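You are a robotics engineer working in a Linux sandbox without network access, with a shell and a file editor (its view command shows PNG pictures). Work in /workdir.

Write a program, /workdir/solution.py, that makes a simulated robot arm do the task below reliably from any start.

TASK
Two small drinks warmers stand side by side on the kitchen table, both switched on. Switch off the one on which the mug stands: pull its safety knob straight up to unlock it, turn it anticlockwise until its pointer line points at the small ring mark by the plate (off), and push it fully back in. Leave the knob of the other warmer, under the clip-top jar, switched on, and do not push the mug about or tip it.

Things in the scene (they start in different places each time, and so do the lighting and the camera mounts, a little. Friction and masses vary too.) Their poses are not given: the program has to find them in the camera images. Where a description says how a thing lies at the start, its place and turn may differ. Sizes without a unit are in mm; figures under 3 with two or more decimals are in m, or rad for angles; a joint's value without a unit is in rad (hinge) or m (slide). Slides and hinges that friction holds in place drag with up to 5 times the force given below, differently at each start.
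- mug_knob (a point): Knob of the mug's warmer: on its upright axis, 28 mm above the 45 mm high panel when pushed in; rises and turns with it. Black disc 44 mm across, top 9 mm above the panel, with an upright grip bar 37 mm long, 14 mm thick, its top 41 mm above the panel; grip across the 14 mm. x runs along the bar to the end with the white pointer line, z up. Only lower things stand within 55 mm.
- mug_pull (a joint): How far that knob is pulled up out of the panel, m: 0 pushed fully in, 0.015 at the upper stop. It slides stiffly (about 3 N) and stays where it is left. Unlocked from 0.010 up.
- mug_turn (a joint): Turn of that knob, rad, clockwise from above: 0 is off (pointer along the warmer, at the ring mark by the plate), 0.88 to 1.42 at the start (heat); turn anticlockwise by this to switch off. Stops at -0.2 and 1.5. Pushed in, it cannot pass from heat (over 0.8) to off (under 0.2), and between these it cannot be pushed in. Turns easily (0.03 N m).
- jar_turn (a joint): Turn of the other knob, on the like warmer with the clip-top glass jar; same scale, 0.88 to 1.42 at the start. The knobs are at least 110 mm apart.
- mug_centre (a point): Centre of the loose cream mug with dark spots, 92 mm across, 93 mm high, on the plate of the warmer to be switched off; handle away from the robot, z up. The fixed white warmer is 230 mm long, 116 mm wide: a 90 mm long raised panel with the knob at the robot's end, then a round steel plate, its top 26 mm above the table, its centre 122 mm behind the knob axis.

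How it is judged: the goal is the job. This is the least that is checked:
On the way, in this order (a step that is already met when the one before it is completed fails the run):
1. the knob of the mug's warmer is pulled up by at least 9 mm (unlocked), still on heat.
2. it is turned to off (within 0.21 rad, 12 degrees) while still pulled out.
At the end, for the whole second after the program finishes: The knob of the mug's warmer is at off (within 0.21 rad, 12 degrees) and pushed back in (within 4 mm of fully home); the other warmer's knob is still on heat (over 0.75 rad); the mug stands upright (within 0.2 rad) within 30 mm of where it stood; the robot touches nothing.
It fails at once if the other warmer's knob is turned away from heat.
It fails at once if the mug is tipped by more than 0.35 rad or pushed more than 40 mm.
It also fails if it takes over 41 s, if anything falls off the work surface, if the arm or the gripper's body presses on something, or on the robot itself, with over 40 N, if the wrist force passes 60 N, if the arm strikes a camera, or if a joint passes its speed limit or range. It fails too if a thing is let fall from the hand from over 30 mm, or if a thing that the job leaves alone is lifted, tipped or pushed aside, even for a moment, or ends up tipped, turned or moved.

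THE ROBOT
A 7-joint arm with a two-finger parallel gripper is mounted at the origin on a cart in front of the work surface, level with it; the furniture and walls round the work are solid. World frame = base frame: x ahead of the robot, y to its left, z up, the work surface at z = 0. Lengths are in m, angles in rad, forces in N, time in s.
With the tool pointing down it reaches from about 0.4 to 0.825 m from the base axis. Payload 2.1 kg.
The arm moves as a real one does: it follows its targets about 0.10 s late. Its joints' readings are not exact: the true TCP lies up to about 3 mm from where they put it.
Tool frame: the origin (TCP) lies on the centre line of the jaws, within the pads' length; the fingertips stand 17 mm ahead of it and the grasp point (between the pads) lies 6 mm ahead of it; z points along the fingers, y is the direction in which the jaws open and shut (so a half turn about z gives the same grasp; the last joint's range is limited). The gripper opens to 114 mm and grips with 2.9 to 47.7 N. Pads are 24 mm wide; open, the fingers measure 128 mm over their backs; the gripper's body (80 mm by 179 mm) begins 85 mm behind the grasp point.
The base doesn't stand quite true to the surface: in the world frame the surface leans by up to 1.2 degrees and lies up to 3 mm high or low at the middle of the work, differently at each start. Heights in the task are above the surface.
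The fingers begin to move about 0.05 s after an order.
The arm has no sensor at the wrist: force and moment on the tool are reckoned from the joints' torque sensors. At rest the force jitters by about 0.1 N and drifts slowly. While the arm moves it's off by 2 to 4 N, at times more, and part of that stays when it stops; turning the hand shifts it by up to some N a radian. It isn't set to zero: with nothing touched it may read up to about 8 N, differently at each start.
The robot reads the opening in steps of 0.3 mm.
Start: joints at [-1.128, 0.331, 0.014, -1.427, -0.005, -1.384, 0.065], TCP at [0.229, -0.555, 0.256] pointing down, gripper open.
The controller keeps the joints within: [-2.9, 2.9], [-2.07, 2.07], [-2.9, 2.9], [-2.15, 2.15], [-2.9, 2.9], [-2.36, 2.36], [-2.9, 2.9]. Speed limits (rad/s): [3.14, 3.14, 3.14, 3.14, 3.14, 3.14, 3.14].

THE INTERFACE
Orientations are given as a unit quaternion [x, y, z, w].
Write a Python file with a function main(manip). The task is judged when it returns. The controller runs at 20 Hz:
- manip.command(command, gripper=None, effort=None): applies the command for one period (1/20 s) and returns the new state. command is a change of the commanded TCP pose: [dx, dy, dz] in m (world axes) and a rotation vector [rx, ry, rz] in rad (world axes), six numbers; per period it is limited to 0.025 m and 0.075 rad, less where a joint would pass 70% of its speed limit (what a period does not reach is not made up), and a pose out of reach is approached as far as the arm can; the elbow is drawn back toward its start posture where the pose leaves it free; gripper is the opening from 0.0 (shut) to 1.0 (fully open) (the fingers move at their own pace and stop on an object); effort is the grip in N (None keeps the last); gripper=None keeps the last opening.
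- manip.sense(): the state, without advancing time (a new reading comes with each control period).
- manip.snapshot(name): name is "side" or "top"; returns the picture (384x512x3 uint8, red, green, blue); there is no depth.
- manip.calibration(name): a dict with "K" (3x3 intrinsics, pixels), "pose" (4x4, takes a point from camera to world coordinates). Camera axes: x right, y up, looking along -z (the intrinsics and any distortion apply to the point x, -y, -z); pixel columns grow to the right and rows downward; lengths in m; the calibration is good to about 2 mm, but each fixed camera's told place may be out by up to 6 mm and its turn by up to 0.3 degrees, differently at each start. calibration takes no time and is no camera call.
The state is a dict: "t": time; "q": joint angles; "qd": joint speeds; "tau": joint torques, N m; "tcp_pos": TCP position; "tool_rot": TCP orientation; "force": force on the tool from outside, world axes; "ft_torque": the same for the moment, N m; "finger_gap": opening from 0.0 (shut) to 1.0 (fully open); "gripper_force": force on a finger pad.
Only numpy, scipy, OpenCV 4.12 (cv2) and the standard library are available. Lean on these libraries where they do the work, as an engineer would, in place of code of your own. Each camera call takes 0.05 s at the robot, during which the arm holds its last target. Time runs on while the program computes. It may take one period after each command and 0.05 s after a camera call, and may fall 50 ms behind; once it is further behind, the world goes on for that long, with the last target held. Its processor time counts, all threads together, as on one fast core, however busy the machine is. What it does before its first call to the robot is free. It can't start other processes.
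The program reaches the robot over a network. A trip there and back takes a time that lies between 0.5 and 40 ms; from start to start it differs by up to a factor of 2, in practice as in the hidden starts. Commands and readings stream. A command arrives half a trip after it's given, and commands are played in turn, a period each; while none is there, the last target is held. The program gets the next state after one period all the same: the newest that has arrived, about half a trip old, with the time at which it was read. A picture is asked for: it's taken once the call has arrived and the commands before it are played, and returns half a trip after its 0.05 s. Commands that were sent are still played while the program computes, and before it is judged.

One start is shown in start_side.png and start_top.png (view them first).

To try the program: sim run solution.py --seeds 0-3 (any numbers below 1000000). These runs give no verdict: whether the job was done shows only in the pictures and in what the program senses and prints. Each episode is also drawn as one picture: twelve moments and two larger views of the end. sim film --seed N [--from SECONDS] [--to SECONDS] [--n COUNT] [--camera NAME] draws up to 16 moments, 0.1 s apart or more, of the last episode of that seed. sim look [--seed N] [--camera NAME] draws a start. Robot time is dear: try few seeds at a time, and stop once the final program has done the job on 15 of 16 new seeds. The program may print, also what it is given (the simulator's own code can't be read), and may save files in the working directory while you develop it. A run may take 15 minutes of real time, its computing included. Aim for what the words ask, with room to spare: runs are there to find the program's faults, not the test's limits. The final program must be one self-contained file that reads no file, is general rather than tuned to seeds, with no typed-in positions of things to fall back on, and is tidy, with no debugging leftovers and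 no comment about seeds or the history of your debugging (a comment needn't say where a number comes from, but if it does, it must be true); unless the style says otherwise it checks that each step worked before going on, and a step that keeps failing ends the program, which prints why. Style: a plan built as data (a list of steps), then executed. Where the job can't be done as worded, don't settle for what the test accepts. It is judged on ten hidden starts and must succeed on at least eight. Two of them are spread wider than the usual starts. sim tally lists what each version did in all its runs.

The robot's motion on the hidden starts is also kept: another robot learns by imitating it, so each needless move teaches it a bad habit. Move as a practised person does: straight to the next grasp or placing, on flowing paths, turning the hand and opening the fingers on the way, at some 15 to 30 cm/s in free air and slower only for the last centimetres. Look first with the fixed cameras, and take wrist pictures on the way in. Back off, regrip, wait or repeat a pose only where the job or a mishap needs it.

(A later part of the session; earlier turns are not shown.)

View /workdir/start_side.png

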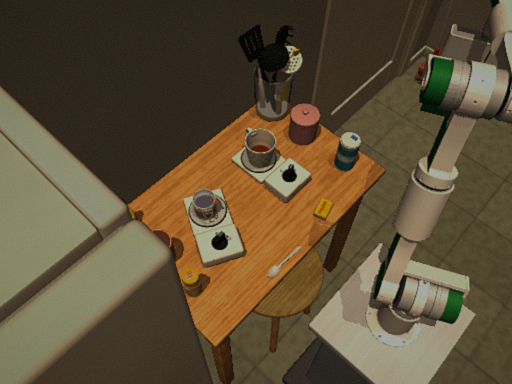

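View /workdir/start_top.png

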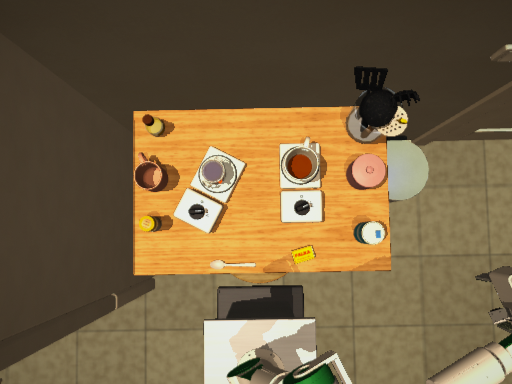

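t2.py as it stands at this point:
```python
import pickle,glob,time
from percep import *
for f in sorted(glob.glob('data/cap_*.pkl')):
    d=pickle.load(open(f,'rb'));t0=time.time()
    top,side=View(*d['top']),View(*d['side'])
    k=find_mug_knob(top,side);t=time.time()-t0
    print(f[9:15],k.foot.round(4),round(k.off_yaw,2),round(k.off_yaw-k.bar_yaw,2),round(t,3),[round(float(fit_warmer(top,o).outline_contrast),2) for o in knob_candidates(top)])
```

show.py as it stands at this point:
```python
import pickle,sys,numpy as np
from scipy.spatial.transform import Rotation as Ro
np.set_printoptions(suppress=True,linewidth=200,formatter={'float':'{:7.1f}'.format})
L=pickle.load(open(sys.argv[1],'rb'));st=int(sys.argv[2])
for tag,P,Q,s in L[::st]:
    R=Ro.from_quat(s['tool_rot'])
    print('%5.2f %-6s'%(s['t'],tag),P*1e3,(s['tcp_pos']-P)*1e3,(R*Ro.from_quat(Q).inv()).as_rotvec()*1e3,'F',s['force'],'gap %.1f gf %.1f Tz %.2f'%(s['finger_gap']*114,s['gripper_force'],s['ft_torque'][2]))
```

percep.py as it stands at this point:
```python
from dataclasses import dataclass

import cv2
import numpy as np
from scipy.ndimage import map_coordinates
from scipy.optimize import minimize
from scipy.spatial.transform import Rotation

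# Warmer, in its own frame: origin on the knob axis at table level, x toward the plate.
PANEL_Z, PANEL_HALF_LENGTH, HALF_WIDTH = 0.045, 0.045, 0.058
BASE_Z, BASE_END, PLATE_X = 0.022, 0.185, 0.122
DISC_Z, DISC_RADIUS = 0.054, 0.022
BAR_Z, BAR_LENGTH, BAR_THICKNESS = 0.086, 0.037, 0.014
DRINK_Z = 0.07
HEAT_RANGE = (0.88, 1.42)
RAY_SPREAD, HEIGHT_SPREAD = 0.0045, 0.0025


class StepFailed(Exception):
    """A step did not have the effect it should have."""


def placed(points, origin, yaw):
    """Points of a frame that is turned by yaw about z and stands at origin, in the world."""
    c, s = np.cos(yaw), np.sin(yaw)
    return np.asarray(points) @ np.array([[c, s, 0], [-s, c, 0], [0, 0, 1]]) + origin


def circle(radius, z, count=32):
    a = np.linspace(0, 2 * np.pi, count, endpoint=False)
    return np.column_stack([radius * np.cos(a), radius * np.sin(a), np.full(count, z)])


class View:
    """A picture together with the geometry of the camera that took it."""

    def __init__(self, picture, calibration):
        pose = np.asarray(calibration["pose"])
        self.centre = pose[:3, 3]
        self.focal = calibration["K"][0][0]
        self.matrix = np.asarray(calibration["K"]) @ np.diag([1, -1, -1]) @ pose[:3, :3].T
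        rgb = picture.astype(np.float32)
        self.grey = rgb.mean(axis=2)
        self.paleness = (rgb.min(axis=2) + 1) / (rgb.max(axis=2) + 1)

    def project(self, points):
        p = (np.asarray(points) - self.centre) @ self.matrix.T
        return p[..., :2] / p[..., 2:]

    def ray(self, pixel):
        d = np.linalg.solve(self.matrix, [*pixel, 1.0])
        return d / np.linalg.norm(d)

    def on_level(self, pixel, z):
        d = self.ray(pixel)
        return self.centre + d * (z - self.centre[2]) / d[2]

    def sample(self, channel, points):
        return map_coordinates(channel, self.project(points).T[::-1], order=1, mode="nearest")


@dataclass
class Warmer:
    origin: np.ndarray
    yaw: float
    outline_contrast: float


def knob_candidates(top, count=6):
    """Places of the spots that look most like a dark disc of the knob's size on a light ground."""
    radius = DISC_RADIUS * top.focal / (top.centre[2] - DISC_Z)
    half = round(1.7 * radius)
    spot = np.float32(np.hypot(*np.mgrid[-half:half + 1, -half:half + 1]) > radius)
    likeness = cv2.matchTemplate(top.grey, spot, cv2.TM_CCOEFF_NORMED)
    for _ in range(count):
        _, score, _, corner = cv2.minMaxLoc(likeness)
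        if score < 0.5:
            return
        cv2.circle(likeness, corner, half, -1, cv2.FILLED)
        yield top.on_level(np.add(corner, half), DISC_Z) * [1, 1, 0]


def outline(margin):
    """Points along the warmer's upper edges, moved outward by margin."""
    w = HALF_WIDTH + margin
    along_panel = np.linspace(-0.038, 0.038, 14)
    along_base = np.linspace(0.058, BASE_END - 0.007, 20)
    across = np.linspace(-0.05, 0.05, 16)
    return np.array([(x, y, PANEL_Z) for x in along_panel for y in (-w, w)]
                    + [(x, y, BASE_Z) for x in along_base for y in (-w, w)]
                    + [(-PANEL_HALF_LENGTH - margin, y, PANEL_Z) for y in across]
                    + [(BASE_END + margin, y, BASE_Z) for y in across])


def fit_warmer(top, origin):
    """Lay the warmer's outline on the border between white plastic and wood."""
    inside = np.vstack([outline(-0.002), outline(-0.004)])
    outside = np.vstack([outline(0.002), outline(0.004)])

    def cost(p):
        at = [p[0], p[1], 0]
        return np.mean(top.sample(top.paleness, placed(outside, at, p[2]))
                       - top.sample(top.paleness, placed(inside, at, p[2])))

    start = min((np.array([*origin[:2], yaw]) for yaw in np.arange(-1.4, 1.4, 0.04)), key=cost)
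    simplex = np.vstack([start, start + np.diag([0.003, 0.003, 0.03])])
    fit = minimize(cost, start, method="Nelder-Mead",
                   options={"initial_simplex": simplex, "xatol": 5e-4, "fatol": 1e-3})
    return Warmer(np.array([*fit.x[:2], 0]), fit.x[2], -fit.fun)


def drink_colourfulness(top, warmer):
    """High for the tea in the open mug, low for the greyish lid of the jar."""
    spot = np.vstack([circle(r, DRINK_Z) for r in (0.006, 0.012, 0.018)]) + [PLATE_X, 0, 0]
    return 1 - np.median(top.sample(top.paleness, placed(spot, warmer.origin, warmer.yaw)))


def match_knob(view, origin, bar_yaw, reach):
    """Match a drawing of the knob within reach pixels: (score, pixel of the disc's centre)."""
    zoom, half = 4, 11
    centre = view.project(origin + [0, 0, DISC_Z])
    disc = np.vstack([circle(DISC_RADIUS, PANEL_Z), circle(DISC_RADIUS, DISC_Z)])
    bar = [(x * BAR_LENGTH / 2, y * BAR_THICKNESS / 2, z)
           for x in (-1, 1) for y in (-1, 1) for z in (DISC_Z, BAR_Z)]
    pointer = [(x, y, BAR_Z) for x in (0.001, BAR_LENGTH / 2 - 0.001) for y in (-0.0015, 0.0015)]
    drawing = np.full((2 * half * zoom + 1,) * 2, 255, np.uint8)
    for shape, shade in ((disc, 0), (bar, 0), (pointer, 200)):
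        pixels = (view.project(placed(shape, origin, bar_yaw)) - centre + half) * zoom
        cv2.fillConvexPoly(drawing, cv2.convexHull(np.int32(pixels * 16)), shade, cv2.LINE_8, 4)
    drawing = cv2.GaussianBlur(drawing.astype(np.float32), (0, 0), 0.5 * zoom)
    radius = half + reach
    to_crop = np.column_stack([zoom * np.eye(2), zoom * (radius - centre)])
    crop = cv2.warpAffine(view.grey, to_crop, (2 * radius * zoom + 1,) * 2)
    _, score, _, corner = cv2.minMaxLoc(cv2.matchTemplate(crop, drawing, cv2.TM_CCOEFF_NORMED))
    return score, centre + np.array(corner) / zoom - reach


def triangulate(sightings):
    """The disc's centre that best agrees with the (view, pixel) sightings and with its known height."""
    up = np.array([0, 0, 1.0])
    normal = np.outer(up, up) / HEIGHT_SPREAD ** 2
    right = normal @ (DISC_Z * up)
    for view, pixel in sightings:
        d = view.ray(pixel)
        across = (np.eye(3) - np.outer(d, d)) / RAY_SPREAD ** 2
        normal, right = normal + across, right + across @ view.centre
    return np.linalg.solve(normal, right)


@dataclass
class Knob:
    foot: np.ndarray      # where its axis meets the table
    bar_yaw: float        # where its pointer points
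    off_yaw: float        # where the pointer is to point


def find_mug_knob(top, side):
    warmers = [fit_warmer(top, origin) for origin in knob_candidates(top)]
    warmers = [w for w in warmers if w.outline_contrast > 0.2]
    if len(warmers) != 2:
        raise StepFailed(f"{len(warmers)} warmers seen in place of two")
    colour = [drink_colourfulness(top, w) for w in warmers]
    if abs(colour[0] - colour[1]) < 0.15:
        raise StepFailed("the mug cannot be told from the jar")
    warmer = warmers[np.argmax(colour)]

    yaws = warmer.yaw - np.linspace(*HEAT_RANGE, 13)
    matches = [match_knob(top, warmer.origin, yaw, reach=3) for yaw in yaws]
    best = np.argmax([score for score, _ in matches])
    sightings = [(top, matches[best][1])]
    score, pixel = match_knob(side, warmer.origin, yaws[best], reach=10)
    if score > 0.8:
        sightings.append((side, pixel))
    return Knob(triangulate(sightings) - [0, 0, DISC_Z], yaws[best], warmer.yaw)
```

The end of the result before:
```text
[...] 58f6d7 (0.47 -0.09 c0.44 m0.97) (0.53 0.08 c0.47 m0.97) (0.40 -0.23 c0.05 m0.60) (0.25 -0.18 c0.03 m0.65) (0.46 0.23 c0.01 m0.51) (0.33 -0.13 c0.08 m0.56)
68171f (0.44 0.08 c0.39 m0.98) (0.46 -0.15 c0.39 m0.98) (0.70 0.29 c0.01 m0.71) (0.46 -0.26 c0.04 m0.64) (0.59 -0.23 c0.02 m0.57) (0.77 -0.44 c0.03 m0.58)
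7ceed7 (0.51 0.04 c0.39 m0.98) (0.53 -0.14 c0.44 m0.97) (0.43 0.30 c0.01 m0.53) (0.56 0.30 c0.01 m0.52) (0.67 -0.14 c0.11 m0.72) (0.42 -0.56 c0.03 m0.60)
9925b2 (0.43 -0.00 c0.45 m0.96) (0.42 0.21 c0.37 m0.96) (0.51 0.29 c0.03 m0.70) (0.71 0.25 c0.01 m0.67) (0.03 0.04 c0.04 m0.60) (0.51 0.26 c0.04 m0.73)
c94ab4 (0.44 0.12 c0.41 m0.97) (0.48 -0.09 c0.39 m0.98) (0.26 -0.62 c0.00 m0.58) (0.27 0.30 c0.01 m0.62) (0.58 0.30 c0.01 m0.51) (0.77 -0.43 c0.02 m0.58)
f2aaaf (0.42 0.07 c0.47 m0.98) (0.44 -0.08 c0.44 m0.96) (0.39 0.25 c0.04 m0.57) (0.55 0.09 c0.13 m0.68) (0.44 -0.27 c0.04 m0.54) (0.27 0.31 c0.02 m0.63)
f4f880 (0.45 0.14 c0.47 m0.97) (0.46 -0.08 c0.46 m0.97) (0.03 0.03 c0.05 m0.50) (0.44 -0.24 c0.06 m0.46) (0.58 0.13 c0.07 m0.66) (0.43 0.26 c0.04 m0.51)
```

```bash
cd /workdir; cat > solution.py <<'E'
"""Switch off the drinks warmer that carries the mug.

The fixed cameras give the knob's place, its pointer and the warmer's heading. A plan of
checked steps then grips the knob's bar from above, pulls it up, turns it to off, pushes it
home and lets go. Lengths are in m, angles in rad, forces in N.
"""
from dataclasses import dataclass
from typing import Callable, Optional

import cv2
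import numpy as np
from scipy.interpolate import BPoly
from scipy.ndimage import map_coordinates
from scipy.optimize import minimize
from scipy.spatial.transform import Rotation

# The warmer in its own frame: origin on the knob's axis at table level, x toward the plate.
PANEL_Z, PANEL_HALF_LENGTH, HALF_WIDTH = 0.045, 0.045, 0.058
BASE_Z, BASE_END, PLATE_X = 0.022, 0.185, 0.122
DISC_Z, DISC_RADIUS = 0.054, 0.022
BAR_Z, BAR_LENGTH, BAR_THICKNESS = 0.086, 0.037, 0.014
DRINK_Z = 0.07
KNOB_TRAVEL = 0.015
HEAT_RANGE = (0.88, 1.42)

# Expected errors of a camera's ray at the table, and of the table's height.
RAY_SPREAD, HEIGHT_SPREAD = 0.0045, 0.0025

# The robot.
PERIOD = 0.05
START_TARGET = (0.229, -0.555, 0.256)
FULL_OPENING = 0.114
UP = np.array([0.0, 0.0, 1.0])

# The motion.
GRIP_Z = 0.081                  # TCP above the table: fingertips 10 mm clear of the disc
CLEAR_RISE = 0.07
EASY_REACH = 0.52               # a long swing bulges toward this distance from the base
READY_OPENING = 0.05
LIGHT_GRIP, FIRM_GRIP = 12.0, 35.0
TRAVEL_SPEED, SPEED_UP, SLOW_DOWN = 0.27, 0.6, 0.3
SLIDE_SPEED, SEAT_SPEED, TURN_SPEED = 0.03, 0.012, 0.85
BUMP_FORCE, SLIDE_FORCE = 15.0, 32.0
ATTEMPTS = 3


class StepFailed(Exception):
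    """A step did not have the effect it should have."""


# ---------------------------------------------------------------- seeing

def placed(points, origin, yaw):
    """World coordinates of points given in a frame that stands at origin, turned by yaw."""
    c, s = np.cos(yaw), np.sin(yaw)
    return np.asarray(points) @ np.array([[c, s, 0], [-s, c, 0], [0, 0, 1]]) + origin


def circle(radius, z, count=32):
    a = np.linspace(0, 2 * np.pi, count, endpoint=False)
    return np.column_stack([radius * np.cos(a), radius * np.sin(a), np.full(count, z)])


class View:
    """A picture together with the geometry of the camera that took it."""

    def __init__(self, picture, calibration):
        intrinsics, pose = np.asarray(calibration["K"]), np.asarray(calibration["pose"])
        self.centre = pose[:3, 3]
        self.focal = intrinsics[0, 0]
        self.matrix = intrinsics @ np.diag([1, -1, -1]) @ pose[:3, :3].T
        red, green, blue = cv2.split(picture.astype(np.float32))
        self.grey = (red + green + blue) / 3
        # Near 1 on white or grey and low on wood or tea, in light and shade alike.
        self.paleness = (np.minimum(np.minimum(red, green), blue) + 1) / (
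            np.maximum(np.maximum(red, green), blue) + 1)

    def project(self, points):
        p = (np.asarray(points) - self.centre) @ self.matrix.T
        return p[..., :2] / p[..., 2:]

    def ray(self, pixel):
        direction = np.linalg.solve(self.matrix, [*pixel, 1.0])
        return direction / np.linalg.norm(direction)

    def on_level(self, pixel, z):
        direction = self.ray(pixel)
        return self.centre + direction * (z - self.centre[2]) / direction[2]

    def paleness_at(self, points):
        return map_coordinates(self.paleness, self.project(points).T[::-1], order=1, mode="nearest")


@dataclass
class Warmer:
    origin: np.ndarray
    yaw: float
    outline_contrast: float


@dataclass
class Knob:
    foot: np.ndarray    # where its axis meets the table
    bar_yaw: float      # where its pointer points
    off_yaw: float      # where its pointer is to point


def knob_candidates(top, count=6):
    """Places of the spots that look most like a dark disc of the knob's size on a light ground."""
    radius = DISC_RADIUS * top.focal / (top.centre[2] - DISC_Z)
    half = round(1.7 * radius)
    spot = np.float32(np.hypot(*np.mgrid[-half:half + 1, -half:half + 1]) > radius)
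    likeness = cv2.matchTemplate(top.grey, spot, cv2.TM_CCOEFF_NORMED)
    for _ in range(count):
        corner = cv2.minMaxLoc(likeness)[3]
        cv2.circle(likeness, corner, 2 * half, -1, cv2.FILLED)
        yield top.on_level(np.add(corner, half), DISC_Z) - DISC_Z * UP


def outline(margin):
    """Points along the warmer's upper edges, moved outward by margin."""
    sides = (-HALF_WIDTH - margin, HALF_WIDTH + margin)
    across = np.linspace(-0.05, 0.05, 16)
    return np.array([(x, y, PANEL_Z) for x in np.linspace(-0.038, 0.038, 14) for y in sides]
                    + [(x, y, BASE_Z) for x in np.linspace(0.058, 0.178, 20) for y in sides]
                    + [(-PANEL_HALF_LENGTH - margin, y, PANEL_Z) for y in across]
                    + [(BASE_END + margin, y, BASE_Z) for y in across])


def fit_warmer(top, origin):
    """Lay the warmer's outline on the border between white plastic and wood, starting at origin."""
    inside = np.vstack([outline(-0.002), outline(-0.004)])
    outside = np.vstack([outline(0.002), outline(0.004)])

    def cost(pose):
        at, yaw = [*pose[:2], 0], pose[2]
        return np.mean(top.paleness_at(placed(outside, at, yaw)) - top.paleness_at(placed(inside, at, yaw)))

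    start = min((np.array([*origin[:2], yaw]) for yaw in np.arange(-1.4, 1.4, 0.04)), key=cost)
    simplex = np.vstack([start, start + np.diag([0.003, 0.003, 0.03])])
    fit = minimize(cost, start, method="Nelder-Mead",
                   options={"initial_simplex": simplex, "xatol": 5e-4, "fatol": 1e-3})
    return Warmer(np.array([*fit.x[:2], 0]), fit.x[2], -fit.fun)


def match_knob(view, origin, bar_yaw, reach):
    """Seek a drawing of the knob within reach pixels of origin: (score, pixel of the disc's centre)."""
    zoom, half = 4, 11
    centre = view.project(origin + DISC_Z * UP)
    disc = np.vstack([circle(DISC_RADIUS, PANEL_Z), circle(DISC_RADIUS, DISC_Z)])
    bar = [(x * BAR_LENGTH / 2, y * BAR_THICKNESS / 2, z)
           for x in (-1, 1) for y in (-1, 1) for z in (DISC_Z, BAR_Z)]
    pointer = [(x, y, BAR_Z) for x in (0.001, BAR_LENGTH / 2 - 0.001) for y in (-0.0015, 0.0015)]
    drawing = np.full((2 * half * zoom + 1,) * 2, 255, np.uint8)
    for shape, shade in ((disc, 0), (bar, 0), (pointer, 200)):
        pixels = (view.project(placed(shape, origin, bar_yaw)) - centre + half) * zoom
        cv2.fillConvexPoly(drawing, cv2.convexHull(np.int32(pixels * 16)), shade, shift=4)
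    drawing = cv2.GaussianBlur(drawing.astype(np.float32), (0, 0), 0.5 * zoom)
    radius = half + reach
    to_crop = np.column_stack([zoom * np.eye(2), zoom * (radius - centre)])
    crop = cv2.warpAffine(view.grey, to_crop, (2 * radius * zoom + 1,) * 2)
    _, score, _, corner = cv2.minMaxLoc(cv2.matchTemplate(crop, drawing, cv2.TM_CCOEFF_NORMED))
    return score, centre + np.array(corner) / zoom - reach


def drink_colour(top, warmer):
    """Colour saturation over the plate: high for the tea in the open mug, low for the jar's lid."""
    spot = np.vstack([circle(r, DRINK_Z) for r in (0.006, 0.012, 0.018)]) + [PLATE_X, 0, 0]
    return 1 - np.median(top.paleness_at(placed(spot, warmer.origin, warmer.yaw)))


def find_mug_warmer(top):
    fits = [fit_warmer(top, origin) for origin in knob_candidates(top)]
    fits.sort(key=lambda w: -w.outline_contrast)
    warmers = [w for w in fits[:2] if w.outline_contrast > 0.2
               and match_knob(top, w.origin, w.yaw - np.mean(HEAT_RANGE), reach=3)[0] > 0.7]
    warmer = max(warmers, key=lambda w: drink_colour(top, w), default=None)
    if warmer is None or drink_colour(top, warmer) < 0.55:
        raise StepFailed(f"{len(warmers)} warmers seen, none with the mug on it")
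    return warmer


def triangulate(sightings):
    """The disc's centre that agrees best with the (view, pixel) sightings and its known height."""
    normal = np.outer(UP, UP) / HEIGHT_SPREAD ** 2
    right = normal @ (DISC_Z * UP)
    for view, pixel in sightings:
        direction = view.ray(pixel)
        across = (np.eye(3) - np.outer(direction, direction)) / RAY_SPREAD ** 2
        normal, right = normal + across, right + across @ view.centre
    return np.linalg.solve(normal, right)


def find_mug_knob(top, side):
    warmer = find_mug_warmer(top)
    matches = {yaw: match_knob(top, warmer.origin, yaw, reach=3)
               for yaw in warmer.yaw - np.linspace(*HEAT_RANGE, 13)}
    bar_yaw = max(matches, key=lambda yaw: matches[yaw][0])
    sightings = [(top, matches[bar_yaw][1])]
    score, pixel = match_knob(side, warmer.origin, bar_yaw, reach=10)
    if score > 0.8:     # furniture may hide the knob from the side camera
        sightings.append((side, pixel))
    return Knob(triangulate(sightings) - DISC_Z * UP, bar_yaw, warmer.yaw)


# ---------------------------------------------------------------- moving

def ease(share):
    """Smooth rise from 0 to 1."""
    return (1 - np.cos(np.pi * np.clip(share, 0, 1))) / 2


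def timed_curve(control_points):
    """One (share of the way, point) per period along a Bezier curve, from rest to rest."""
    points = BPoly(np.array(control_points)[:, None], [0, 1])(np.linspace(0, 1, 400))
    lengths = np.linalg.norm(np.diff(points, axis=0), axis=1)
    way = np.r_[0, np.cumsum(lengths)]
    speed = np.minimum(TRAVEL_SPEED, np.sqrt(2 * np.minimum(SPEED_UP * way, SLOW_DOWN * (way[-1] - way))))
    times = np.r_[0, np.cumsum(2 * lengths / (speed[1:] + speed[:-1]))]
    for along in np.interp(np.arange(PERIOD, times[-1] + PERIOD, PERIOD), times, way):
        yield along / way[-1], np.array([np.interp(along, way, axis) for axis in points.T])


class Hand:
    """The downward-pointing hand: its commanded place and yaw, and what it senses."""

    def __init__(self, manip):
        self.manip = manip
        self.state = manip.sense()
        self.target = np.array(START_TARGET)
        self.target_yaw = self.yaw

    @property
    def position(self):
        return np.asarray(self.state["tcp_pos"])

    @property
    def yaw(self):
        x_axis = Rotation.from_quat(self.state["tool_rot"]).apply([1, 0, 0])
        return np.arctan2(x_axis[1], x_axis[0])

    @property
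    def opening(self):
        return self.state["finger_gap"] * FULL_OPENING

    @property
    def force(self):
        return np.asarray(self.state["force"])

    def step(self, target, yaw=None, opening=None, effort=None):
        """Command one period."""
        yaw = self.target_yaw if yaw is None else yaw
        self.state = self.manip.command([*(target - self.target), 0, 0, yaw - self.target_yaw],
                                        None if opening is None else opening / FULL_OPENING, effort)
        self.target, self.target_yaw = np.array(target), yaw

    def step_on_knob(self, z=None, **orders):
        """Command one period, giving way sideways so that the knob's axis guides the hand."""
        xy = self.target[:2] + 0.15 * (self.position - self.target)[:2]
        self.step(np.array([*xy, self.target[2] if z is None else z]), **orders)

    def sweep(self, waypoints, yaw=None, opening=None):
        """Follow a curve through free air, turning on the way; stop on meeting anything."""
        first_yaw, free_force = self.target_yaw, self.force
        turn = 0 if yaw is None else yaw - first_yaw
        for share, point in timed_curve([self.target, *waypoints]):
            self.step(point, first_yaw + turn * ease(share / 0.9), opening)
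            if np.linalg.norm(self.force - free_force) > BUMP_FORCE:
                raise StepFailed("the hand met something on its way")


# ---------------------------------------------------------------- the job

class Job:
    """The steps of the job. Each raises StepFailed unless it sensed that it worked."""

    def __init__(self, manip):
        self.manip = manip
        self.hand = Hand(manip)
        self.knob = None
        self.home_z = None      # height of the TCP when it holds the pushed-in knob
        self.free_lift = None   # vertical force reading with nothing touched

    @property
    def pull(self):
        return self.hand.position[2] - self.home_z

    @property
    def load(self):
        return abs(self.hand.force[2] - self.free_lift)

    def holds_bar(self):
        return abs(self.hand.opening - BAR_THICKNESS) < 0.002 and self.hand.state["gripper_force"] > 5

    def check_hold(self):
        if not self.holds_bar():
            raise StepFailed(f"the bar is not held (fingers {self.hand.opening * 1000:.0f} mm apart)")

    def look(self):
        top, side = (View(self.manip.snapshot(name), self.manip.calibration(name)) for name in ("top", "side"))
        self.knob = find_mug_knob(top, side)

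    def reach(self):
        """One arc over the things on the table that ends straight down, astride the bar."""
        hand, foot = self.hand, self.knob.foot
        middle = (hand.target[:2] + foot[:2]) / 2
        middle *= max(1, EASY_REACH / np.linalg.norm(middle))
        hand.sweep([[*middle, hand.target[2]], foot + 0.24 * UP, foot + 0.19 * UP, foot + GRIP_Z * UP],
                   self.knob.bar_yaw, READY_OPENING)
        self.free_lift = hand.force[2]
        miss = np.linalg.norm(hand.position - hand.target)
        if miss > 0.012:
            raise StepFailed(f"the hand stopped {miss * 1000:.0f} mm short of the knob")

    def grip(self):
        """Close lightly, so that the hand centres itself on the bar, then firmly."""
        hand = self.hand
        for _ in range(30):
            move = hand.step_on_knob if hand.state["gripper_force"] > 1 else lambda **o: hand.step(hand.target, **o)
            move(opening=0, effort=LIGHT_GRIP)
            if self.holds_bar():
                break
        hand.step_on_knob(effort=FIRM_GRIP)
        self.check_hold()
        self.home_z = hand.position[2]

    def pull_up(self):
        hand = self.hand
        for _ in range(30):
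            if self.pull > KNOB_TRAVEL - 0.003 or self.load > SLIDE_FORCE:
                break
            hand.step_on_knob(hand.target[2] + SLIDE_SPEED * PERIOD)
        self.check_hold()
        if self.pull < KNOB_TRAVEL - 0.004:
            raise StepFailed(f"the knob rose only {self.pull * 1000:.0f} mm")

    def turn_off(self):
        """Turn to the ring mark, keeping the knob at the top of its travel."""
        hand = self.hand
        first_yaw, first_z = hand.target_yaw, hand.target[2]
        turn, rise = self.knob.off_yaw - first_yaw, self.home_z + KNOB_TRAVEL - first_z
        count = max(6, int(np.ceil(abs(turn) / TURN_SPEED / PERIOD)))
        for i in range(1, count + 1):
            hand.step_on_knob(first_z + rise * ease(i / count), yaw=first_yaw + turn * ease(i / count))
        self.check_hold()
        if abs(hand.yaw - self.knob.off_yaw) > 0.1:
            raise StepFailed(f"the knob stopped {abs(hand.yaw - self.knob.off_yaw):.2f} rad from off")

    def push_home(self):
        """Push until the knob seats. The lock lets it in only at off, which confirms the turn."""
        hand, pulls = self.hand, []
        for _ in range(60):
            hand.step_on_knob(hand.target[2] - (SLIDE_SPEED if self.pull > 0.005 else SEAT_SPEED) * PERIOD)
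            pulls.append(self.pull)
            seated = self.pull < 0.002 and len(pulls) > 3 and pulls[-3] - self.pull < 0.0003
            if seated or self.load > SLIDE_FORCE or self.pull < -0.003:
                break
        if self.pull > 0.002:
            raise StepFailed(f"the knob is still {self.pull * 1000:.0f} mm out")

    def let_go(self):
        """Take the load off the knob while the fingers open."""
        hand = self.hand
        rest_z = hand.position[2]
        for i in range(20):
            hand.step([*hand.target[:2], (hand.target[2] + rest_z) / 2], opening=READY_OPENING if i else None)
            if hand.opening > 0.6 * READY_OPENING:
                return
        raise StepFailed("the fingers did not open")

    def withdraw(self):
        hand = self.hand
        hand.sweep([hand.target + CLEAR_RISE * UP])
        if hand.position[2] < self.knob.foot[2] + GRIP_Z + CLEAR_RISE / 2:
            raise StepFailed("the hand did not rise clear of the knob")

    def back_off(self):
        """Rise from whatever stopped the hand."""
        self.hand.sweep([self.hand.target + CLEAR_RISE * UP])

    def regrip(self):
        self.let_go()
        self.grip()

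    def lift_and_turn_further(self):
        """A knob that will not go in is short of off."""
        self.knob.off_yaw += 0.12
        self.pull_up()
        self.turn_off()


@dataclass
class Step:
    name: str
    action: Callable
    before_retry: Optional[Callable] = None


PLAN = [
    Step("find the knob of the mug's warmer", Job.look),
    Step("reach for the knob", Job.reach, before_retry=Job.back_off),
    Step("grip the bar", Job.grip, before_retry=Job.let_go),
    Step("pull the knob up", Job.pull_up),
    Step("turn it to off", Job.turn_off),
    Step("push it home", Job.push_home, before_retry=Job.lift_and_turn_further),
    Step("let go", Job.let_go),
    Step("withdraw", Job.withdraw),
]


def execute(step, job):
    """Try a step up to ATTEMPTS times; true if it worked."""
    for attempt in range(ATTEMPTS):
        try:
            if attempt and step.before_retry:
                step.before_retry(job)
            step.action(job)
            return True
        except StepFailed as failure:
            print(f"{step.name}: {failure}")
    return False


def main(manip):
    job = Job(manip)
    for step in PLAN:
        if not execute(step, job):
            print(f"Stopped: '{step.name}' failed {ATTEMPTS} times.")
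            return
    print("The mug's warmer is switched off.")
E
python - <<'E'
s=open('solution.py').read()
s=s.replace('''            move = hand.step_on_knob if hand.state["gripper_force"] > 1 else lambda **o: hand.step(hand.target, **o)
            move(opening=0, effort=LIGHT_GRIP)
''','''            if hand.state["gripper_force"] > 1:
                hand.step_on_knob()
            else:
                hand.step(hand.target, opening=0, effort=LIGHT_GRIP)
''')
s=s.replace('''    def regrip(self):
        self.let_go()
        self.grip()

''','')
s=s.replace('''        yaw = self.target_yaw if yaw is None else yaw
        self.state''','''        target, yaw = np.array(target), self.target_yaw if yaw is None else yaw
        self.state''').replace("= np.array(target), yaw\n","= target, yaw\n")
open('solution.py','w').write(s)
E
cat > tail.py <<'E'


import pickle, hashlib
_main, _execute, LOG, TAG, JOB = main, execute, [], [''], []
def execute(step, job):
    TAG[0]=step.action.__name__[:6]; JOB[:]=[job]
    return _execute(step, job)
_step=Hand.step
def _s(self,*a,**k):
    _step(self,*a,**k)
    LOG.append((TAG[0],self.target,(Rotation.from_euler('z',self.target_yaw)*Rotation.from_euler('x',np.pi)).as_quat(),self.state))
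Hand.step=_s
def main(manip):
    first={n:(manip.snapshot(n),manip.calibration(n)) for n in('top','side')}
    _main(manip)
    j=JOB[0];h=hashlib.md5(manip.calibration('top')['pose'].tobytes()).hexdigest()[:6]
    last={n:(manip.snapshot(n),manip.calibration(n)) for n in('top','side')}
    pickle.dump(LOG,open('data/log_%s.pkl'%h,'wb'));pickle.dump((first,last,vars(j.knob)),open('data/end_%s.pkl'%h,'wb'))
    z=lambda t:[(s['tcp_pos'][2]-j.home_z)*1e3 for g,_,_,s in LOG if g==t]
    g=[s for t,_,_,s in LOG if t=='grip'][-1]; p=[s for t,_,_,s in LOG if t=='push_h'][-1]
    print(h,'foot',j.knob.foot.round(3),'off %.2f turn %.2f'%(j.knob.off_yaw,j.knob.off_yaw-j.knob.bar_yaw),'grip err',((g['tcp_pos']-j.knob.foot-GRIP_Z*UP)*1e3).round(1),
      'pull in turn %.1f..%.1f seated %.1f gap %.1f'%(min(z('turn_o')),max(z('turn_o')),z('push_h')[-1],p['finger_gap']*114))
E
cat solution.py tail.py > dev.py; sed -i 's/from percep/from solution/' t2.py; python t2.py | cut -c1-70; sim run dev.py --seeds 2-4; python show.py data/log_9925b2.pkl 1 | tail -n +55
```

```text
07fd27 [ 5.446e-01  1.386e-01 -2.000e-04] 0.12 1.15 0.078 [0.45, 0.42,
1e18af [5.083e-01 6.810e-02 4.000e-04] 0.13 1.15 0.064 [0.41, 0.41, 0.
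1ffb2c [4.222e-01 1.021e-01 3.000e-04] -0.26 0.97 0.069 [0.39, 0.42, 0
2925af [ 0.5051  0.185  -0.0006] -0.12 1.28 0.066 [0.41, 0.45, 0.05, 0
2cb20a [5.263e-01 1.420e-01 5.000e-04] -0.56 1.28 0.065 [0.46, 0.4, 0.
2fe26c [ 0.4583 -0.1529  0.0008] -0.13 1.1 0.061 [0.4, 0.43, 0.06, 0.0
44b3a7 [ 0.4615 -0.1502 -0.0009] 0.22 1.24 0.062 [0.44, 0.46, 0.04, 0.
4d030f [ 5.52e-01 -4.87e-02  5.00e-04] 0.31 1.1 0.062 [0.41, 0.43, 0.0
4db5bf [ 5.216e-01 -6.930e-02 -1.000e-04] 0.21 1.38 0.062 [0.45, 0.44,
58f6d7 [ 0.4679 -0.0913 -0.    ] -0.04 1.24 0.065 [0.44, 0.47, 0.05, 0
68171f [ 4.368e-01  8.050e-02 -3.000e-04] 0.19 1.19 0.068 [0.39, 0.39,
7ceed7 [ 0.512   0.0452 -0.    ] -0.22 1.38 0.064 [0.39, 0.44, 0.01, 0
9925b2 [ 4.269e-01  2.099e-01 -2.000e-04] -0.39 1.06 0.059 [0.45, 0.37
c94ab4 [ 4.73e-01 -9.33e-02 -2.00e-04] 0.07 1.19 0.063 [0.41, 0.39, 0.
f2aaaf [ 4.391e-01 -8.410e-02 -3.000e-04] -0.55 1.33 0.063 [0.47, 0.44
f4f880 [ 4.574e-01 -8.460e-02  2.000e-04] 0.15 1.38 0.064 [0.47, 0.46,
seed 2: ran (10.1 s, 0.07 s of it while the program computed)
  peaks (forces smoothed over 0.04 s; joint_speed as a share of its limit): {'wrist_N': 27.69, 'joint_speed': 0.42}
  printed:
    The mug's warmer is switched off.
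    9925b2 foot [ 0.427  0.21  -0.   ] off -0.39 turn 1.06 grip err [-5.3 -1.2 -1.6] pull in turn 14.9..15.4 seated -0.3 gap 14.1
seed 3: ran (9.4 s, 0.07 s of it while the program computed)
  peaks (forces smoothed over 0.04 s; joint_speed as a share of its limit): {'wrist_N': 15.04, 'joint_speed': 0.4}
  printed:
    The mug's warmer is switched off.
    4db5bf foot [ 0.522 -0.069 -0.   ] off 0.21 turn 1.38 grip err [ 1.7  1.5 -1.1] pull in turn 14.6..15.1 seated -0.3 gap 14.1
seed 4: ran (9.61 s, 0.07 s of it while the program computed)
  peaks (forces smoothed over 0.04 s; joint_speed as a share of its limit): {'wrist_N': 25.76, 'joint_speed': 0.41}
  printed:
    The mug's warmer is switched off.
    1ffb2c foot [0.422 0.102 0.   ] off -0.26 turn 0.97 grip err [ 3.7  0.6 -1. ] pull in turn 13.7..15.1 seated -0.4 gap 14.1
seed 2 drawn, picture: /workdir/pics/film_20_2.png
seed 3 drawn, picture: /workdir/pics/film_20_3.png
seed 4 drawn, picture: /workdir/pics/film_20_4.png
3 run
 3.03 reach  [  425.3    86.1   214.6] [   -1.6   -23.8     7.0] [   -0.6    -5.3     4.2] F [    0.2    -3.8    -3.1] gap 50.0 gf 0.0 Tz 0.29
 3.08 reach  [  426.0    99.2   211.3] [   -1.6   -23.7     7.4] [   -0.6    -4.9     3.5] F [    0.9    -3.5    -3.0] gap 50.0 gf 0.0 Tz 0.28
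 3.13 reach  [  426.6   112.1   207.6] [   -1.6   -23.6     7.9] [   -0.6    -4.5     2.8] F [    0.1    -1.8    -1.9] gap 50.0 gf 0.0 Tz 0.14
 3.18 reach  [  427.0   125.0   203.4] [   -1.8   -23.5     8.4] [   -0.7    -3.9     2.1] F [    0.4    -3.4    -1.1] gap 50.0 gf 0.0 Tz 0.26
 3.23 reach  [  427.4   137.6   198.7] [   -1.9   -23.4     9.1] [   -0.9    -3.2     1.4] F [   -0.2    -3.5    -2.2] gap 50.0 gf 0.0 Tz 0.24
 3.28 reach  [  427.6   150.0   193.3] [   -1.9   -23.1    10.0] [   -1.0    -2.8     0.8] F [    0.7    -2.5    -3.1] gap 50.0 gf 0.0 Tz 0.19
 3.33 reach  [  427.8   161.9   187.1] [   -1.8   -22.5    11.4] [   -1.1    -2.6     0.1] F [    0.8    -3.2    -2.9] gap 50.0 gf 0.0 Tz 0.25
 3.38 reach  [  427.8   173.1   179.9] [   -1.5   -21.3    13.2] [   -0.9    -2.9    -0.6] F [    1.2    -2.8    -2.9] gap 50.0 gf 0.0 Tz 0.21
 3.43 reach  [  427.7   182.8   172.0] [   -0.8   -18.9    15.3] [   -0.2    -4.0    -1.2] F [   -1.2    -2.7    -2.5] gap 50.0 gf 0.0 Tz 0.24
 3.48 reach  [  427.6   190.9   163.5] [   -0.0   -15.7    17.3] [    0.8    -5.5    -1.5] F [   -0.5    -3.5    -1.3] gap 50.0 gf 0.0 Tz 0.32
 3.53 reach  [  427.4   197.2   154.4] [    0.1   -12.3    18.6] [    1.2    -5.6    -1.6] F [   -0.2    -2.2    -1.7] gap 50.0 gf 0.0 Tz 0.22
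 3.58 reach  [  427.2   201.8   145.3] [    0.1    -8.8    19.3] [    1.2    -5.6    -1.1] F [    1.2    -2.9     1.1] gap 50.0 gf 0.0 Tz 0.24
 3.63 reach  [  427.1   205.0   136.3] [   -0.2    -4.8    19.4] [    1.8    -5.3     0.3] F [   -0.3    -0.7    -2.1] gap 50.0 gf 0.0 Tz 0.11
 3.68 reach  [  427.0   207.0   127.7] [   -0.5    -1.8    18.9] [    2.0    -5.0     1.3] F [   -0.0    -2.5    -1.7] gap 50.0 gf 0.0 Tz 0.20
 3.73 reach  [  427.0   208.3   119.8] [   -0.6     0.1    17.9] [    1.8    -4.8     1.3] F [   -0.8    -1.2    -2.0] gap 50.0 gf 0.0 Tz 0.10
 3.78 reach  [  426.9   209.1   112.6] [   -0.7     1.5    16.7] [    1.7    -4.5     1.1] F [   -0.0    -0.2    -0.9] gap 50.0 gf 0.0 Tz 0.04
 3.83 reach  [  426.9   209.5   106.1] [   -0.8     2.3    15.3] [    1.7    -4.3     0.9] F [   -1.2    -0.2    -1.4] gap 50.0 gf 0.0 Tz 0.04
 3.88 reach  [  426.9   209.7   100.3] [   -0.8     2.8    13.9] [    1.6    -4.2     0.6] F [    0.4    -1.4    -1.7] gap 50.0 gf 0.0 Tz 0.13
 3.93 reach  [  426.9   209.8    95.3] [   -0.8     3.1    12.4] [    1.6    -4.0     0.6] F [   -0.2    -0.9    -1.2] gap 50.0 gf 0.0 Tz 0.08
 3.98 reach  [  426.9   209.8    91.0] [   -0.7     3.0    10.8] [    1.5    -3.7     0.5] F [    0.6    -1.1    -2.6] gap 50.0 gf 0.0 Tz 0.10
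 4.03 reach  [  426.9   209.9    87.5] [   -0.5     2.6     9.1] [    1.2    -3.1    -0.2] F [    1.5    -2.5    -2.9] gap 50.0 gf 0.0 Tz 0.20
 4.08 reach  [  426.9   209.9    84.7] [   -0.4     2.1     7.3] [    0.9    -2.5    -1.2] F [    0.7    -1.4    -0.9] gap 50.0 gf 0.0 Tz 0.10
 4.13 reach  [  426.9   209.9    82.7] [   -0.1     1.4     5.5] [    0.5    -1.9    -2.5] F [   -0.5    -1.8    -1.0] gap 50.0 gf 0.0 Tz 0.14
 4.18 reach  [  426.9   209.9    81.6] [    0.1     0.5     3.6] [    0.1    -1.5    -4.2] F [   -2.0    -1.6    -0.2] gap 50.0 gf 0.0 Tz 0.13
 4.23 reach  [  426.9   209.9    80.9] [    0.4    -0.4     2.1] [   -0.4    -1.1    -6.5] F [   -0.9     0.1    -0.6] gap 50.0 gf 0.0 Tz -0.02
 4.28 reach  [  426.9   209.9    80.8] [    0.8    -1.4     0.9] [   -1.2    -1.3    -7.6] F [    1.2    -0.2    -0.9] gap 50.0 gf 0.0 Tz 0.03
 4.33 grip   [  426.9   209.9    80.8] [    0.8    -2.1    -0.0] [   -1.7    -0.8    -8.1] F [    2.3    -0.5    -1.6] gap 50.0 gf 0.0 Tz 0.03
 4.38 grip   [  426.9   209.9    80.8] [    0.4    -2.4    -0.7] [   -2.0     0.2    -8.3] F [    2.9    -0.6    -0.6] gap 47.7 gf 0.0 Tz 0.04
 4.43 grip   [  426.9   209.9    80.8] [   -0.3    -2.5    -1.2] [   -2.4     1.3    -7.7] F [    2.5     0.4    -0.3] gap 42.5 gf 0.0 Tz -0.03
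 4.48 grip   [  426.9   209.9    80.8] [   -1.1    -2.3    -1.6] [   -2.7     2.4    -6.6] F [    2.8     0.1    -1.2] gap 36.5 gf 0.0 Tz -0.01
 4.53 grip   [  426.9   209.9    80.8] [   -1.5    -1.7    -1.7] [   -3.0     3.1    -5.0] F [    1.2    -0.1    -0.0] gap 29.9 gf 0.0 Tz 0.01
 4.58 grip   [  426.9   209.9    80.8] [   -1.6    -0.7    -1.5] [   -2.4     2.5    -3.2] F [    1.5     0.1    -0.3] gap 23.0 gf 0.0 Tz -0.01
 4.63 grip   [  426.9   209.9    80.8] [   -4.3    -1.0    -1.5] [   -6.4     9.9     4.7] F [    1.1    -0.7     0.8] gap 16.4 gf 3.0 Tz 0.07
 4.68 grip   [  426.2   209.7    80.8] [   -4.7    -1.0    -1.6] [   -7.5    12.2     0.3] F [   -3.9    -4.5     4.0] gap 14.1 gf 11.9 Tz 0.19
 4.73 grip   [  425.5   209.6    80.8] [   -4.0    -0.9    -1.6] [   -6.3    11.6     1.2] F [   -3.1    -3.4     1.7] gap 14.1 gf 34.8 Tz 0.14
 4.78 pull_u [  424.9   209.4    82.3] [   -3.4    -0.8    -3.1] [   -6.0    10.5     1.0] F [   -2.9    -3.7     0.8] gap 14.1 gf 34.8 Tz 0.14
 4.83 pull_u [  424.4   209.3    83.8] [   -2.9    -0.7    -4.6] [   -5.6     9.9     0.9] F [   -1.6    -3.4    -1.5] gap 14.1 gf 34.8 Tz 0.14
 4.88 pull_u [  424.0   209.2    85.3] [   -2.5    -0.6    -6.0] [   -4.7     9.3     0.9] F [   -0.1    -3.3    -6.2] gap 14.1 gf 34.8 Tz 0.16
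 4.93 pull_u [  423.6   209.1    86.8] [   -2.2    -0.5    -7.4] [   -3.4     8.4     0.9] F [    0.9    -2.5   -13.7] gap 14.1 gf 34.8 Tz 0.14
 4.98 pull_u [  423.3   209.0    88.3] [   -1.9    -0.5    -8.1] [   -3.0     7.7     0.9] F [    1.8    -1.8   -14.8] gap 14.1 gf 34.8 Tz 0.10
 5.03 pull_u [  423.0   209.0    89.8] [   -1.6    -0.4    -7.7] [   -3.0     7.2     0.5] F [    0.7    -0.8   -16.5] gap 14.1 gf 34.8 Tz 0.05
 5.08 pull_u [  422.7   208.9    91.3] [   -1.4    -0.4    -7.1] [   -2.9     6.7     0.1] F [    0.9    -1.5   -16.0] gap 14.1 gf 34.8 Tz 0.10
 5.13 pull_u [  422.5   208.8    92.8] [   -1.2    -0.4    -6.4] [   -2.8     5.9    -0.3] F [   -0.5    -2.5   -15.4] gap 14.1 gf 34.8 Tz 0.18
 5.18 pull_u [  422.3   208.8    94.3] [   -1.1    -0.3    -5.9] [   -2.6     5.1    -0.7] F [   -0.4    -2.2   -15.4] gap 14.1 gf 34.8 Tz 0.15
 5.23 pull_u [  422.2   208.7    95.8] [   -0.9    -0.3    -5.4] [   -2.4     4.4    -1.1] F [   -1.8    -2.7   -14.6] gap 14.1 gf 34.8 Tz 0.21
 5.28 pull_u [  422.0   208.7    97.3] [   -0.8    -0.3    -5.0] [   -2.2     3.8    -1.4] F [   -1.7    -2.2   -15.2] gap 14.1 gf 34.8 Tz 0.17
 5.33 turn_o [  421.9   208.6    97.3] [   -0.7    -0.3    -3.1] [   -2.0     3.2    -5.7] F [   -1.8    -2.5   -15.0] gap 14.1 gf 34.8 Tz 0.18
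 5.38 turn_o [  421.8   208.6    97.3] [   -0.6    -0.3    -2.7] [   -1.1     2.4   -17.4] F [   -1.8    -1.7   -19.7] gap 14.1 gf 34.9 Tz 0.13
 5.43 turn_o [  421.7   208.6    97.2] [   -0.5    -0.3    -2.6] [   -0.2     2.3   -36.5] F [   -1.8    -1.0   -20.5] gap 14.1 gf 34.9 Tz 0.05
 5.48 turn_o [  421.6   208.5    97.1] [   -0.4    -0.3    -2.5] [    0.3     2.1   -58.6] F [   -1.6    -1.5   -22.2] gap 14.1 gf 34.9 Tz -0.09
 5.53 turn_o [  421.6   208.5    97.0] [   -0.4    -0.2    -2.4] [    0.8     1.7   -73.5] F [   -1.6    -0.9   -22.8] gap 14.1 gf 34.9 Tz -0.10
 5.58 turn_o [  421.5   208.4    96.9] [   -0.4    -0.2    -2.3] [    0.8     1.4   -87.2] F [   -1.6    -0.6   -22.8] gap 14.1 gf 34.9 Tz -0.13
 5.63 turn_o [  421.5   208.4    96.8] [   -0.3    -0.2    -2.1] [    0.8     1.3  -100.0] F [   -0.3    -1.6   -22.9] gap 14.1 gf 34.9 Tz -0.05
 5.68 turn_o [  421.4   208.4    96.6] [   -0.3    -0.2    -2.0] [    0.8     1.3  -111.6] F [    0.0    -2.2   -22.9] gap 14.1 gf 34.9 Tz -0.02
 5.73 turn_o [  421.4   208.4    96.4] [   -0.3    -0.2    -1.8] [    0.7     1.4  -121.7] F [    0.4    -2.8   -22.6] gap 14.1 gf 34.9 Tz 0.04
 5.78 turn_o [  421.3   208.3    96.3] [   -0.3    -0.1    -1.6] [    0.7     1.4  -130.4] F [    0.0    -0.3   -21.1] gap 14.1 gf 34.9 Tz -0.15
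 5.83 turn_o [  421.3   208.3    96.1] [   -0.2    -0.1    -1.4] [    0.6     1.6  -137.3] F [   -0.3    -1.4   -22.3] gap 14.1 gf 34.9 Tz -0.09
 5.88 turn_o [  421.3   208.3    95.9] [   -0.2    -0.1    -1.2] [    0.5     1.9  -142.2] F [   -0.1    -1.2   -23.2] gap 14.1 gf 34.9 Tz -0.14
 5.93 turn_o [  421.2   208.3    95.7] [   -0.2    -0.2    -1.1] [    0.6     2.4  -145.6] F [   -1.2    -1.1   -22.9] gap 14.1 gf 34.9 Tz -0.15
 5.98 turn_o [  421.2   208.3    95.5] [   -0.2    -0.1    -0.9] [    0.2     2.7  -146.1] F [   -0.1    -1.6   -23.5] gap 14.1 gf 34.9 Tz -0.07
 6.03 turn_o [  421.2   208.2    95.3] [   -0.2    -0.1    -0.7] [   -0.1     3.1  -144.9] F [   -0.0    -0.5   -23.2] gap 14.1 gf 34.9 Tz -0.12
 6.08 turn_o [  421.1   208.2    95.1] [   -0.2    -0.2    -0.5] [   -0.1     3.4  -142.0] F [   -0.6     1.2   -22.6] gap 14.1 gf 34.9 Tz -0.25
 6.13 turn_o [  421.1   208.2    94.9] [   -0.1    -0.2    -0.3] [   -0.2     3.8  -136.9] F [   -1.6    -1.8   -21.5] gap 14.1 gf 34.9 Tz -0.09
 6.18 turn_o [  421.1   208.2    94.8] [   -0.1    -0.2    -0.2] [   -0.2     4.0  -129.9] F [   -1.9     0.2   -22.1] gap 14.1 gf 34.9 Tz -0.19
 6.23 turn_o [  421.1   208.1    94.7] [   -0.1    -0.2    -0.1] [   -0.2     4.3  -121.3] F [   -0.5    -1.3   -20.7] gap 14.1 gf 34.9 Tz -0.03
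 6.28 turn_o [  421.1   208.1    94.5] [   -0.1    -0.2     0.1] [   -0.3     4.3  -110.7] F [   -2.2    -2.2   -21.0] gap 14.1 gf 34.9 Tz -0.06
 6.33 turn_o [  421.0   208.1    94.4] [   -0.1    -0.2     0.2] [   -0.3     4.2   -98.7] F [   -1.1    -1.6   -20.3] gap 14.1 gf 34.9 Tz -0.02
 6.38 turn_o [  421.0   208.1    94.3] [   -0.1    -0.2     0.2] [   -0.3     4.0   -85.4] F [   -3.3    -0.8   -19.9] gap 14.1 gf 34.9 Tz -0.18
 6.43 turn_o [  421.0   208.0    94.3] [   -0.1    -0.1     0.3] [   -0.6     3.8   -70.4] F [   -3.5    -0.6   -19.1] gap 14.1 gf 34.9 Tz -0.23
 6.48 turn_o [  421.0   208.0    94.2] [   -0.1    -0.2     0.3] [   -0.4     3.6   -55.2] F [   -5.1    -0.5   -20.4] gap 14.1 gf 34.9 Tz -0.31
 6.53 turn_o [  421.0   208.0    94.2] [   -0.1    -0.1     0.4] [   -0.5     3.0   -38.8] F [   -3.5    -1.3   -19.6] gap 14.1 gf 34.9 Tz -0.19
 6.58 push_h [  421.0   208.0    92.7] [   -0.1    -0.1     1.9] [   -0.5     2.3   -24.8] F [   -3.6    -0.8   -20.3] gap 14.1 gf 34.9 Tz -0.22
 6.63 push_h [  421.0   207.9    91.2] [   -0.1    -0.1     3.3] [   -0.2     1.5   -17.2] F [   -5.0    -0.4   -19.0] gap 14.1 gf 34.9 Tz -0.27
 6.68 push_h [  420.9   207.9    89.7] [   -0.1    -0.1     4.8] [   -0.6     0.7   -12.7] F [   -6.0    -1.2   -12.6] gap 14.1 gf 34.9 Tz -0.23
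 6.73 push_h [  420.9   207.9    88.2] [   -0.1    -0.1     6.1] [   -0.9     0.3   -11.4] F [   -7.2    -1.7    -4.5] gap 14.1 gf 34.9 Tz -0.20
 6.78 push_h [  420.9   207.9    86.7] [   -0.0    -0.0     7.5] [   -1.2    -0.0   -10.7] F [   -8.4    -2.4     3.2] gap 14.1 gf 34.9 Tz -0.15
 6.83 push_h [  420.9   207.9    85.2] [   -0.0    -0.0     8.6] [   -1.2    -0.5   -10.5] F [   -9.6    -2.8     6.2] gap 14.1 gf 34.9 Tz -0.17
 6.88 push_h [  420.9   207.9    83.7] [   -0.0    -0.0     9.2] [   -1.2    -0.4   -10.6] F [   -9.4    -2.1     6.8] gap 14.1 gf 34.9 Tz -0.15
 6.93 push_h [  420.9   207.9    82.2] [    0.0     0.0     9.6] [   -1.3    -0.2   -10.6] F [  -11.3    -2.6     6.9] gap 14.1 gf 34.9 Tz -0.22
 6.98 push_h [  420.9   207.9    80.7] [    0.0     0.0     9.8] [   -1.2    -0.1   -10.7] F [  -11.4    -3.2     8.1] gap 14.1 gf 34.9 Tz -0.20
 7.03 push_h [  420.9   207.9    79.2] [    0.0     0.1     9.8] [   -1.2    -0.1   -10.7] F [  -12.2    -3.6     8.6] gap 14.1 gf 34.9 Tz -0.22
 7.08 push_h [  420.9   207.9    77.7] [    0.0     0.1     9.8] [   -1.1    -0.1   -10.7] F [  -12.4    -4.2     7.3] gap 14.1 gf 34.9 Tz -0.20
 7.13 push_h [  420.9   207.9    76.2] [    0.0     0.1     9.8] [   -1.1    -0.0   -10.7] F [  -11.7    -3.0     8.4] gap 14.1 gf 34.9 Tz -0.22
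 7.18 push_h [  420.9   207.9    74.7] [    0.0     0.1     9.8] [   -1.1     0.0   -10.7] F [  -13.1    -2.9     9.4] gap 14.1 gf 34.9 Tz -0.31
 7.23 push_h [  420.9   208.0    73.2] [    0.0     0.1     9.8] [   -1.1     0.0   -10.6] F [  -13.6    -3.5     8.4] gap 14.1 gf 34.9 Tz -0.32
 7.28 push_h [  421.0   208.0    72.6] [    0.0     0.1     8.9] [   -1.0     0.1   -10.6] F [  -13.3    -3.3     8.9] gap 14.1 gf 34.9 Tz -0.31
 7.33 push_h [  421.0   208.0    72.0] [    0.0     0.1     8.2] [   -1.0     0.2   -10.6] F [  -12.7    -2.5     7.2] gap 14.1 gf 34.9 Tz -0.31
 7.38 push_h [  421.0   208.0    71.4] [    0.0     0.1     8.0] [   -1.0     0.2   -10.6] F [  -11.8    -1.8     7.6] gap 14.1 gf 34.9 Tz -0.27
 7.43 push_h [  421.0   208.0    70.8] [    0.0     0.1     8.3] [   -1.2     0.2   -10.5] F [  -12.5    -1.9    15.2] gap 14.1 gf 34.9 Tz -0.26
 7.48 push_h [  421.0   208.0    70.2] [    0.0     0.1     8.8] [   -1.3    -0.1   -10.3] F [  -13.6    -1.8    18.0] gap 14.1 gf 34.9 Tz -0.31
 7.53 push_h [  421.0   208.0    69.6] [    0.0     0.1     9.3] [   -1.4    -0.5   -10.1] F [  -13.8    -2.4    21.6] gap 14.1 gf 34.9 Tz -0.28
 7.58 let_go [  421.0   208.0    74.3] [    0.0     0.1     4.6] [   -1.4    -0.8    -9.9] F [  -14.4    -2.3    23.0] gap 14.1 gf 34.9 Tz -0.31
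 7.63 let_go [  421.0   208.0    76.6] [   -0.0     0.1     2.4] [   -0.9    -0.9   -10.0] F [  -13.4    -2.5    14.5] gap 14.1 gf 34.9 Tz -0.31
 7.68 let_go [  421.0   208.0    77.8] [    1.4     0.4     1.0] [    1.2    -5.0    -7.7] F [   -5.4    -1.8    -3.9] gap 16.1 gf 1.7 Tz -0.16
 7.73 let_go [  421.0   208.0    78.4] [    4.2     1.6     1.8] [    4.4   -11.5    -5.1] F [   -0.2     0.5    -3.7] gap 21.2 gf 0.1 Tz -0.11
 7.78 let_go [  421.0   208.0    78.7] [    6.5     4.0     2.8] [    8.8   -17.2    -2.6] F [   -1.5     1.1    -3.8] gap 27.6 gf 0.1 Tz -0.18
 7.83 let_go [  421.0   208.0    78.8] [    5.7     5.5     3.1] [    9.3   -16.3    -0.6] F [    0.7     0.1    -3.1] gap 34.2 gf 0.0 Tz 0.02
 7.88 withdr [  421.0   208.0    79.6] [    3.5     5.8     2.2] [    7.8   -11.6     1.7] F [   -0.2     0.6    -4.0] gap 40.8 gf 0.0 Tz 0.04
 7.93 withdr [  421.0   208.0    81.8] [    3.0     4.5     0.1] [    5.6   -10.0     1.4] F [    1.1    -0.3    -2.8] gap 46.5 gf 0.0 Tz 0.05
 7.98 withdr [  421.0   208.0    85.6] [    2.5     3.5    -3.6] [    4.6    -8.1     0.1] F [    1.4    -0.1    -2.8] gap 48.8 gf 0.0 Tz 0.07
 8.03 withdr [  421.0   208.0    90.8] [    1.6     2.7    -7.7] [    2.8    -4.8    -0.7] F [    1.6     1.5    -4.4] gap 49.7 gf 0.0 Tz 0.05
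 8.08 withdr [  421.0   208.0    97.6] [    0.9     1.9   -11.4] [    1.3    -2.3    -1.4] F [    0.2     2.1    -3.0] gap 50.0 gf 0.0 Tz -0.06
 8.13 withdr [  421.0   208.0   105.6] [    0.6     1.5   -14.4] [    0.6    -1.2    -1.9] F [   -0.4     1.3    -4.4] gap 50.0 gf 0.0 Tz -0.09
 8.18 withdr [  421.0   208.0   113.3] [    0.6     1.2   -15.4] [    0.4    -0.9    -2.3] F [   -0.3     1.0    -4.8] gap 50.0 gf 0.0 Tz -0.08
 8.23 withdr [  421.0   208.0   120.2] [    0.9     1.3   -14.7] [    0.7    -1.6    -2.4] F [   -1.7     0.9    -4.1] gap 50.0 gf 0.0 Tz -0.16
 8.28 withdr [  421.0   208.0   126.4] [    1.1     1.4   -13.4] [    1.0    -2.3    -2.5] F [    0.2    -0.0    -4.0] gap 50.0 gf 0.0 Tz 0.00
 8.33 withdr [  421.0   208.0   131.8] [    1.2     1.4   -11.8] [    1.3    -2.8    -2.5] F [    1.2     0.4    -4.6] gap 50.0 gf 0.0 Tz 0.05
 8.38 withdr [  421.0   208.0   136.5] [    1.2     1.4   -10.3] [    1.3    -2.7    -2.5] F [    1.4     1.4    -3.2] gap 50.0 gf 0.0 Tz 0.03
 8.43 withdr [  421.0   208.0   140.4] [    1.0     1.2    -8.8] [    1.1    -2.3    -2.6] F [    2.3     0.1    -5.0] gap 50.0 gf 0.0 Tz 0.14
 8.48 withdr [  421.0   208.0   143.6] [    0.8     1.1    -7.4] [    0.9    -2.0    -2.8] F [    1.6     0.1    -3.6] gap 50.0 gf 0.0 Tz 0.08
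 8.53 withdr [  421.0   208.0   146.0] [    0.7     0.9    -6.0] [    0.7    -1.6    -2.9] F [   -0.1     0.6    -4.4] gap 50.0 gf 0.0 Tz -0.04
 8.58 withdr [  421.0   208.0   147.7] [    0.5     0.8    -4.6] [    0.6    -1.3    -3.0] F [   -0.7     0.4    -6.2] gap 50.0 gf 0.0 Tz -0.08
 8.63 withdr [  421.0   208.0   148.6] [    0.4     0.7    -3.2] [    0.5    -1.1    -3.0] F [    0.2    -0.9    -4.0] gap 50.0 gf 0.0 Tz 0.03
 8.68 withdr [  421.0   208.0   148.8] [    0.4     0.7    -1.8] [    0.4    -0.9    -3.1] F [    0.5     0.5    -4.2] gap 50.0 gf 0.0 Tz -0.00
```

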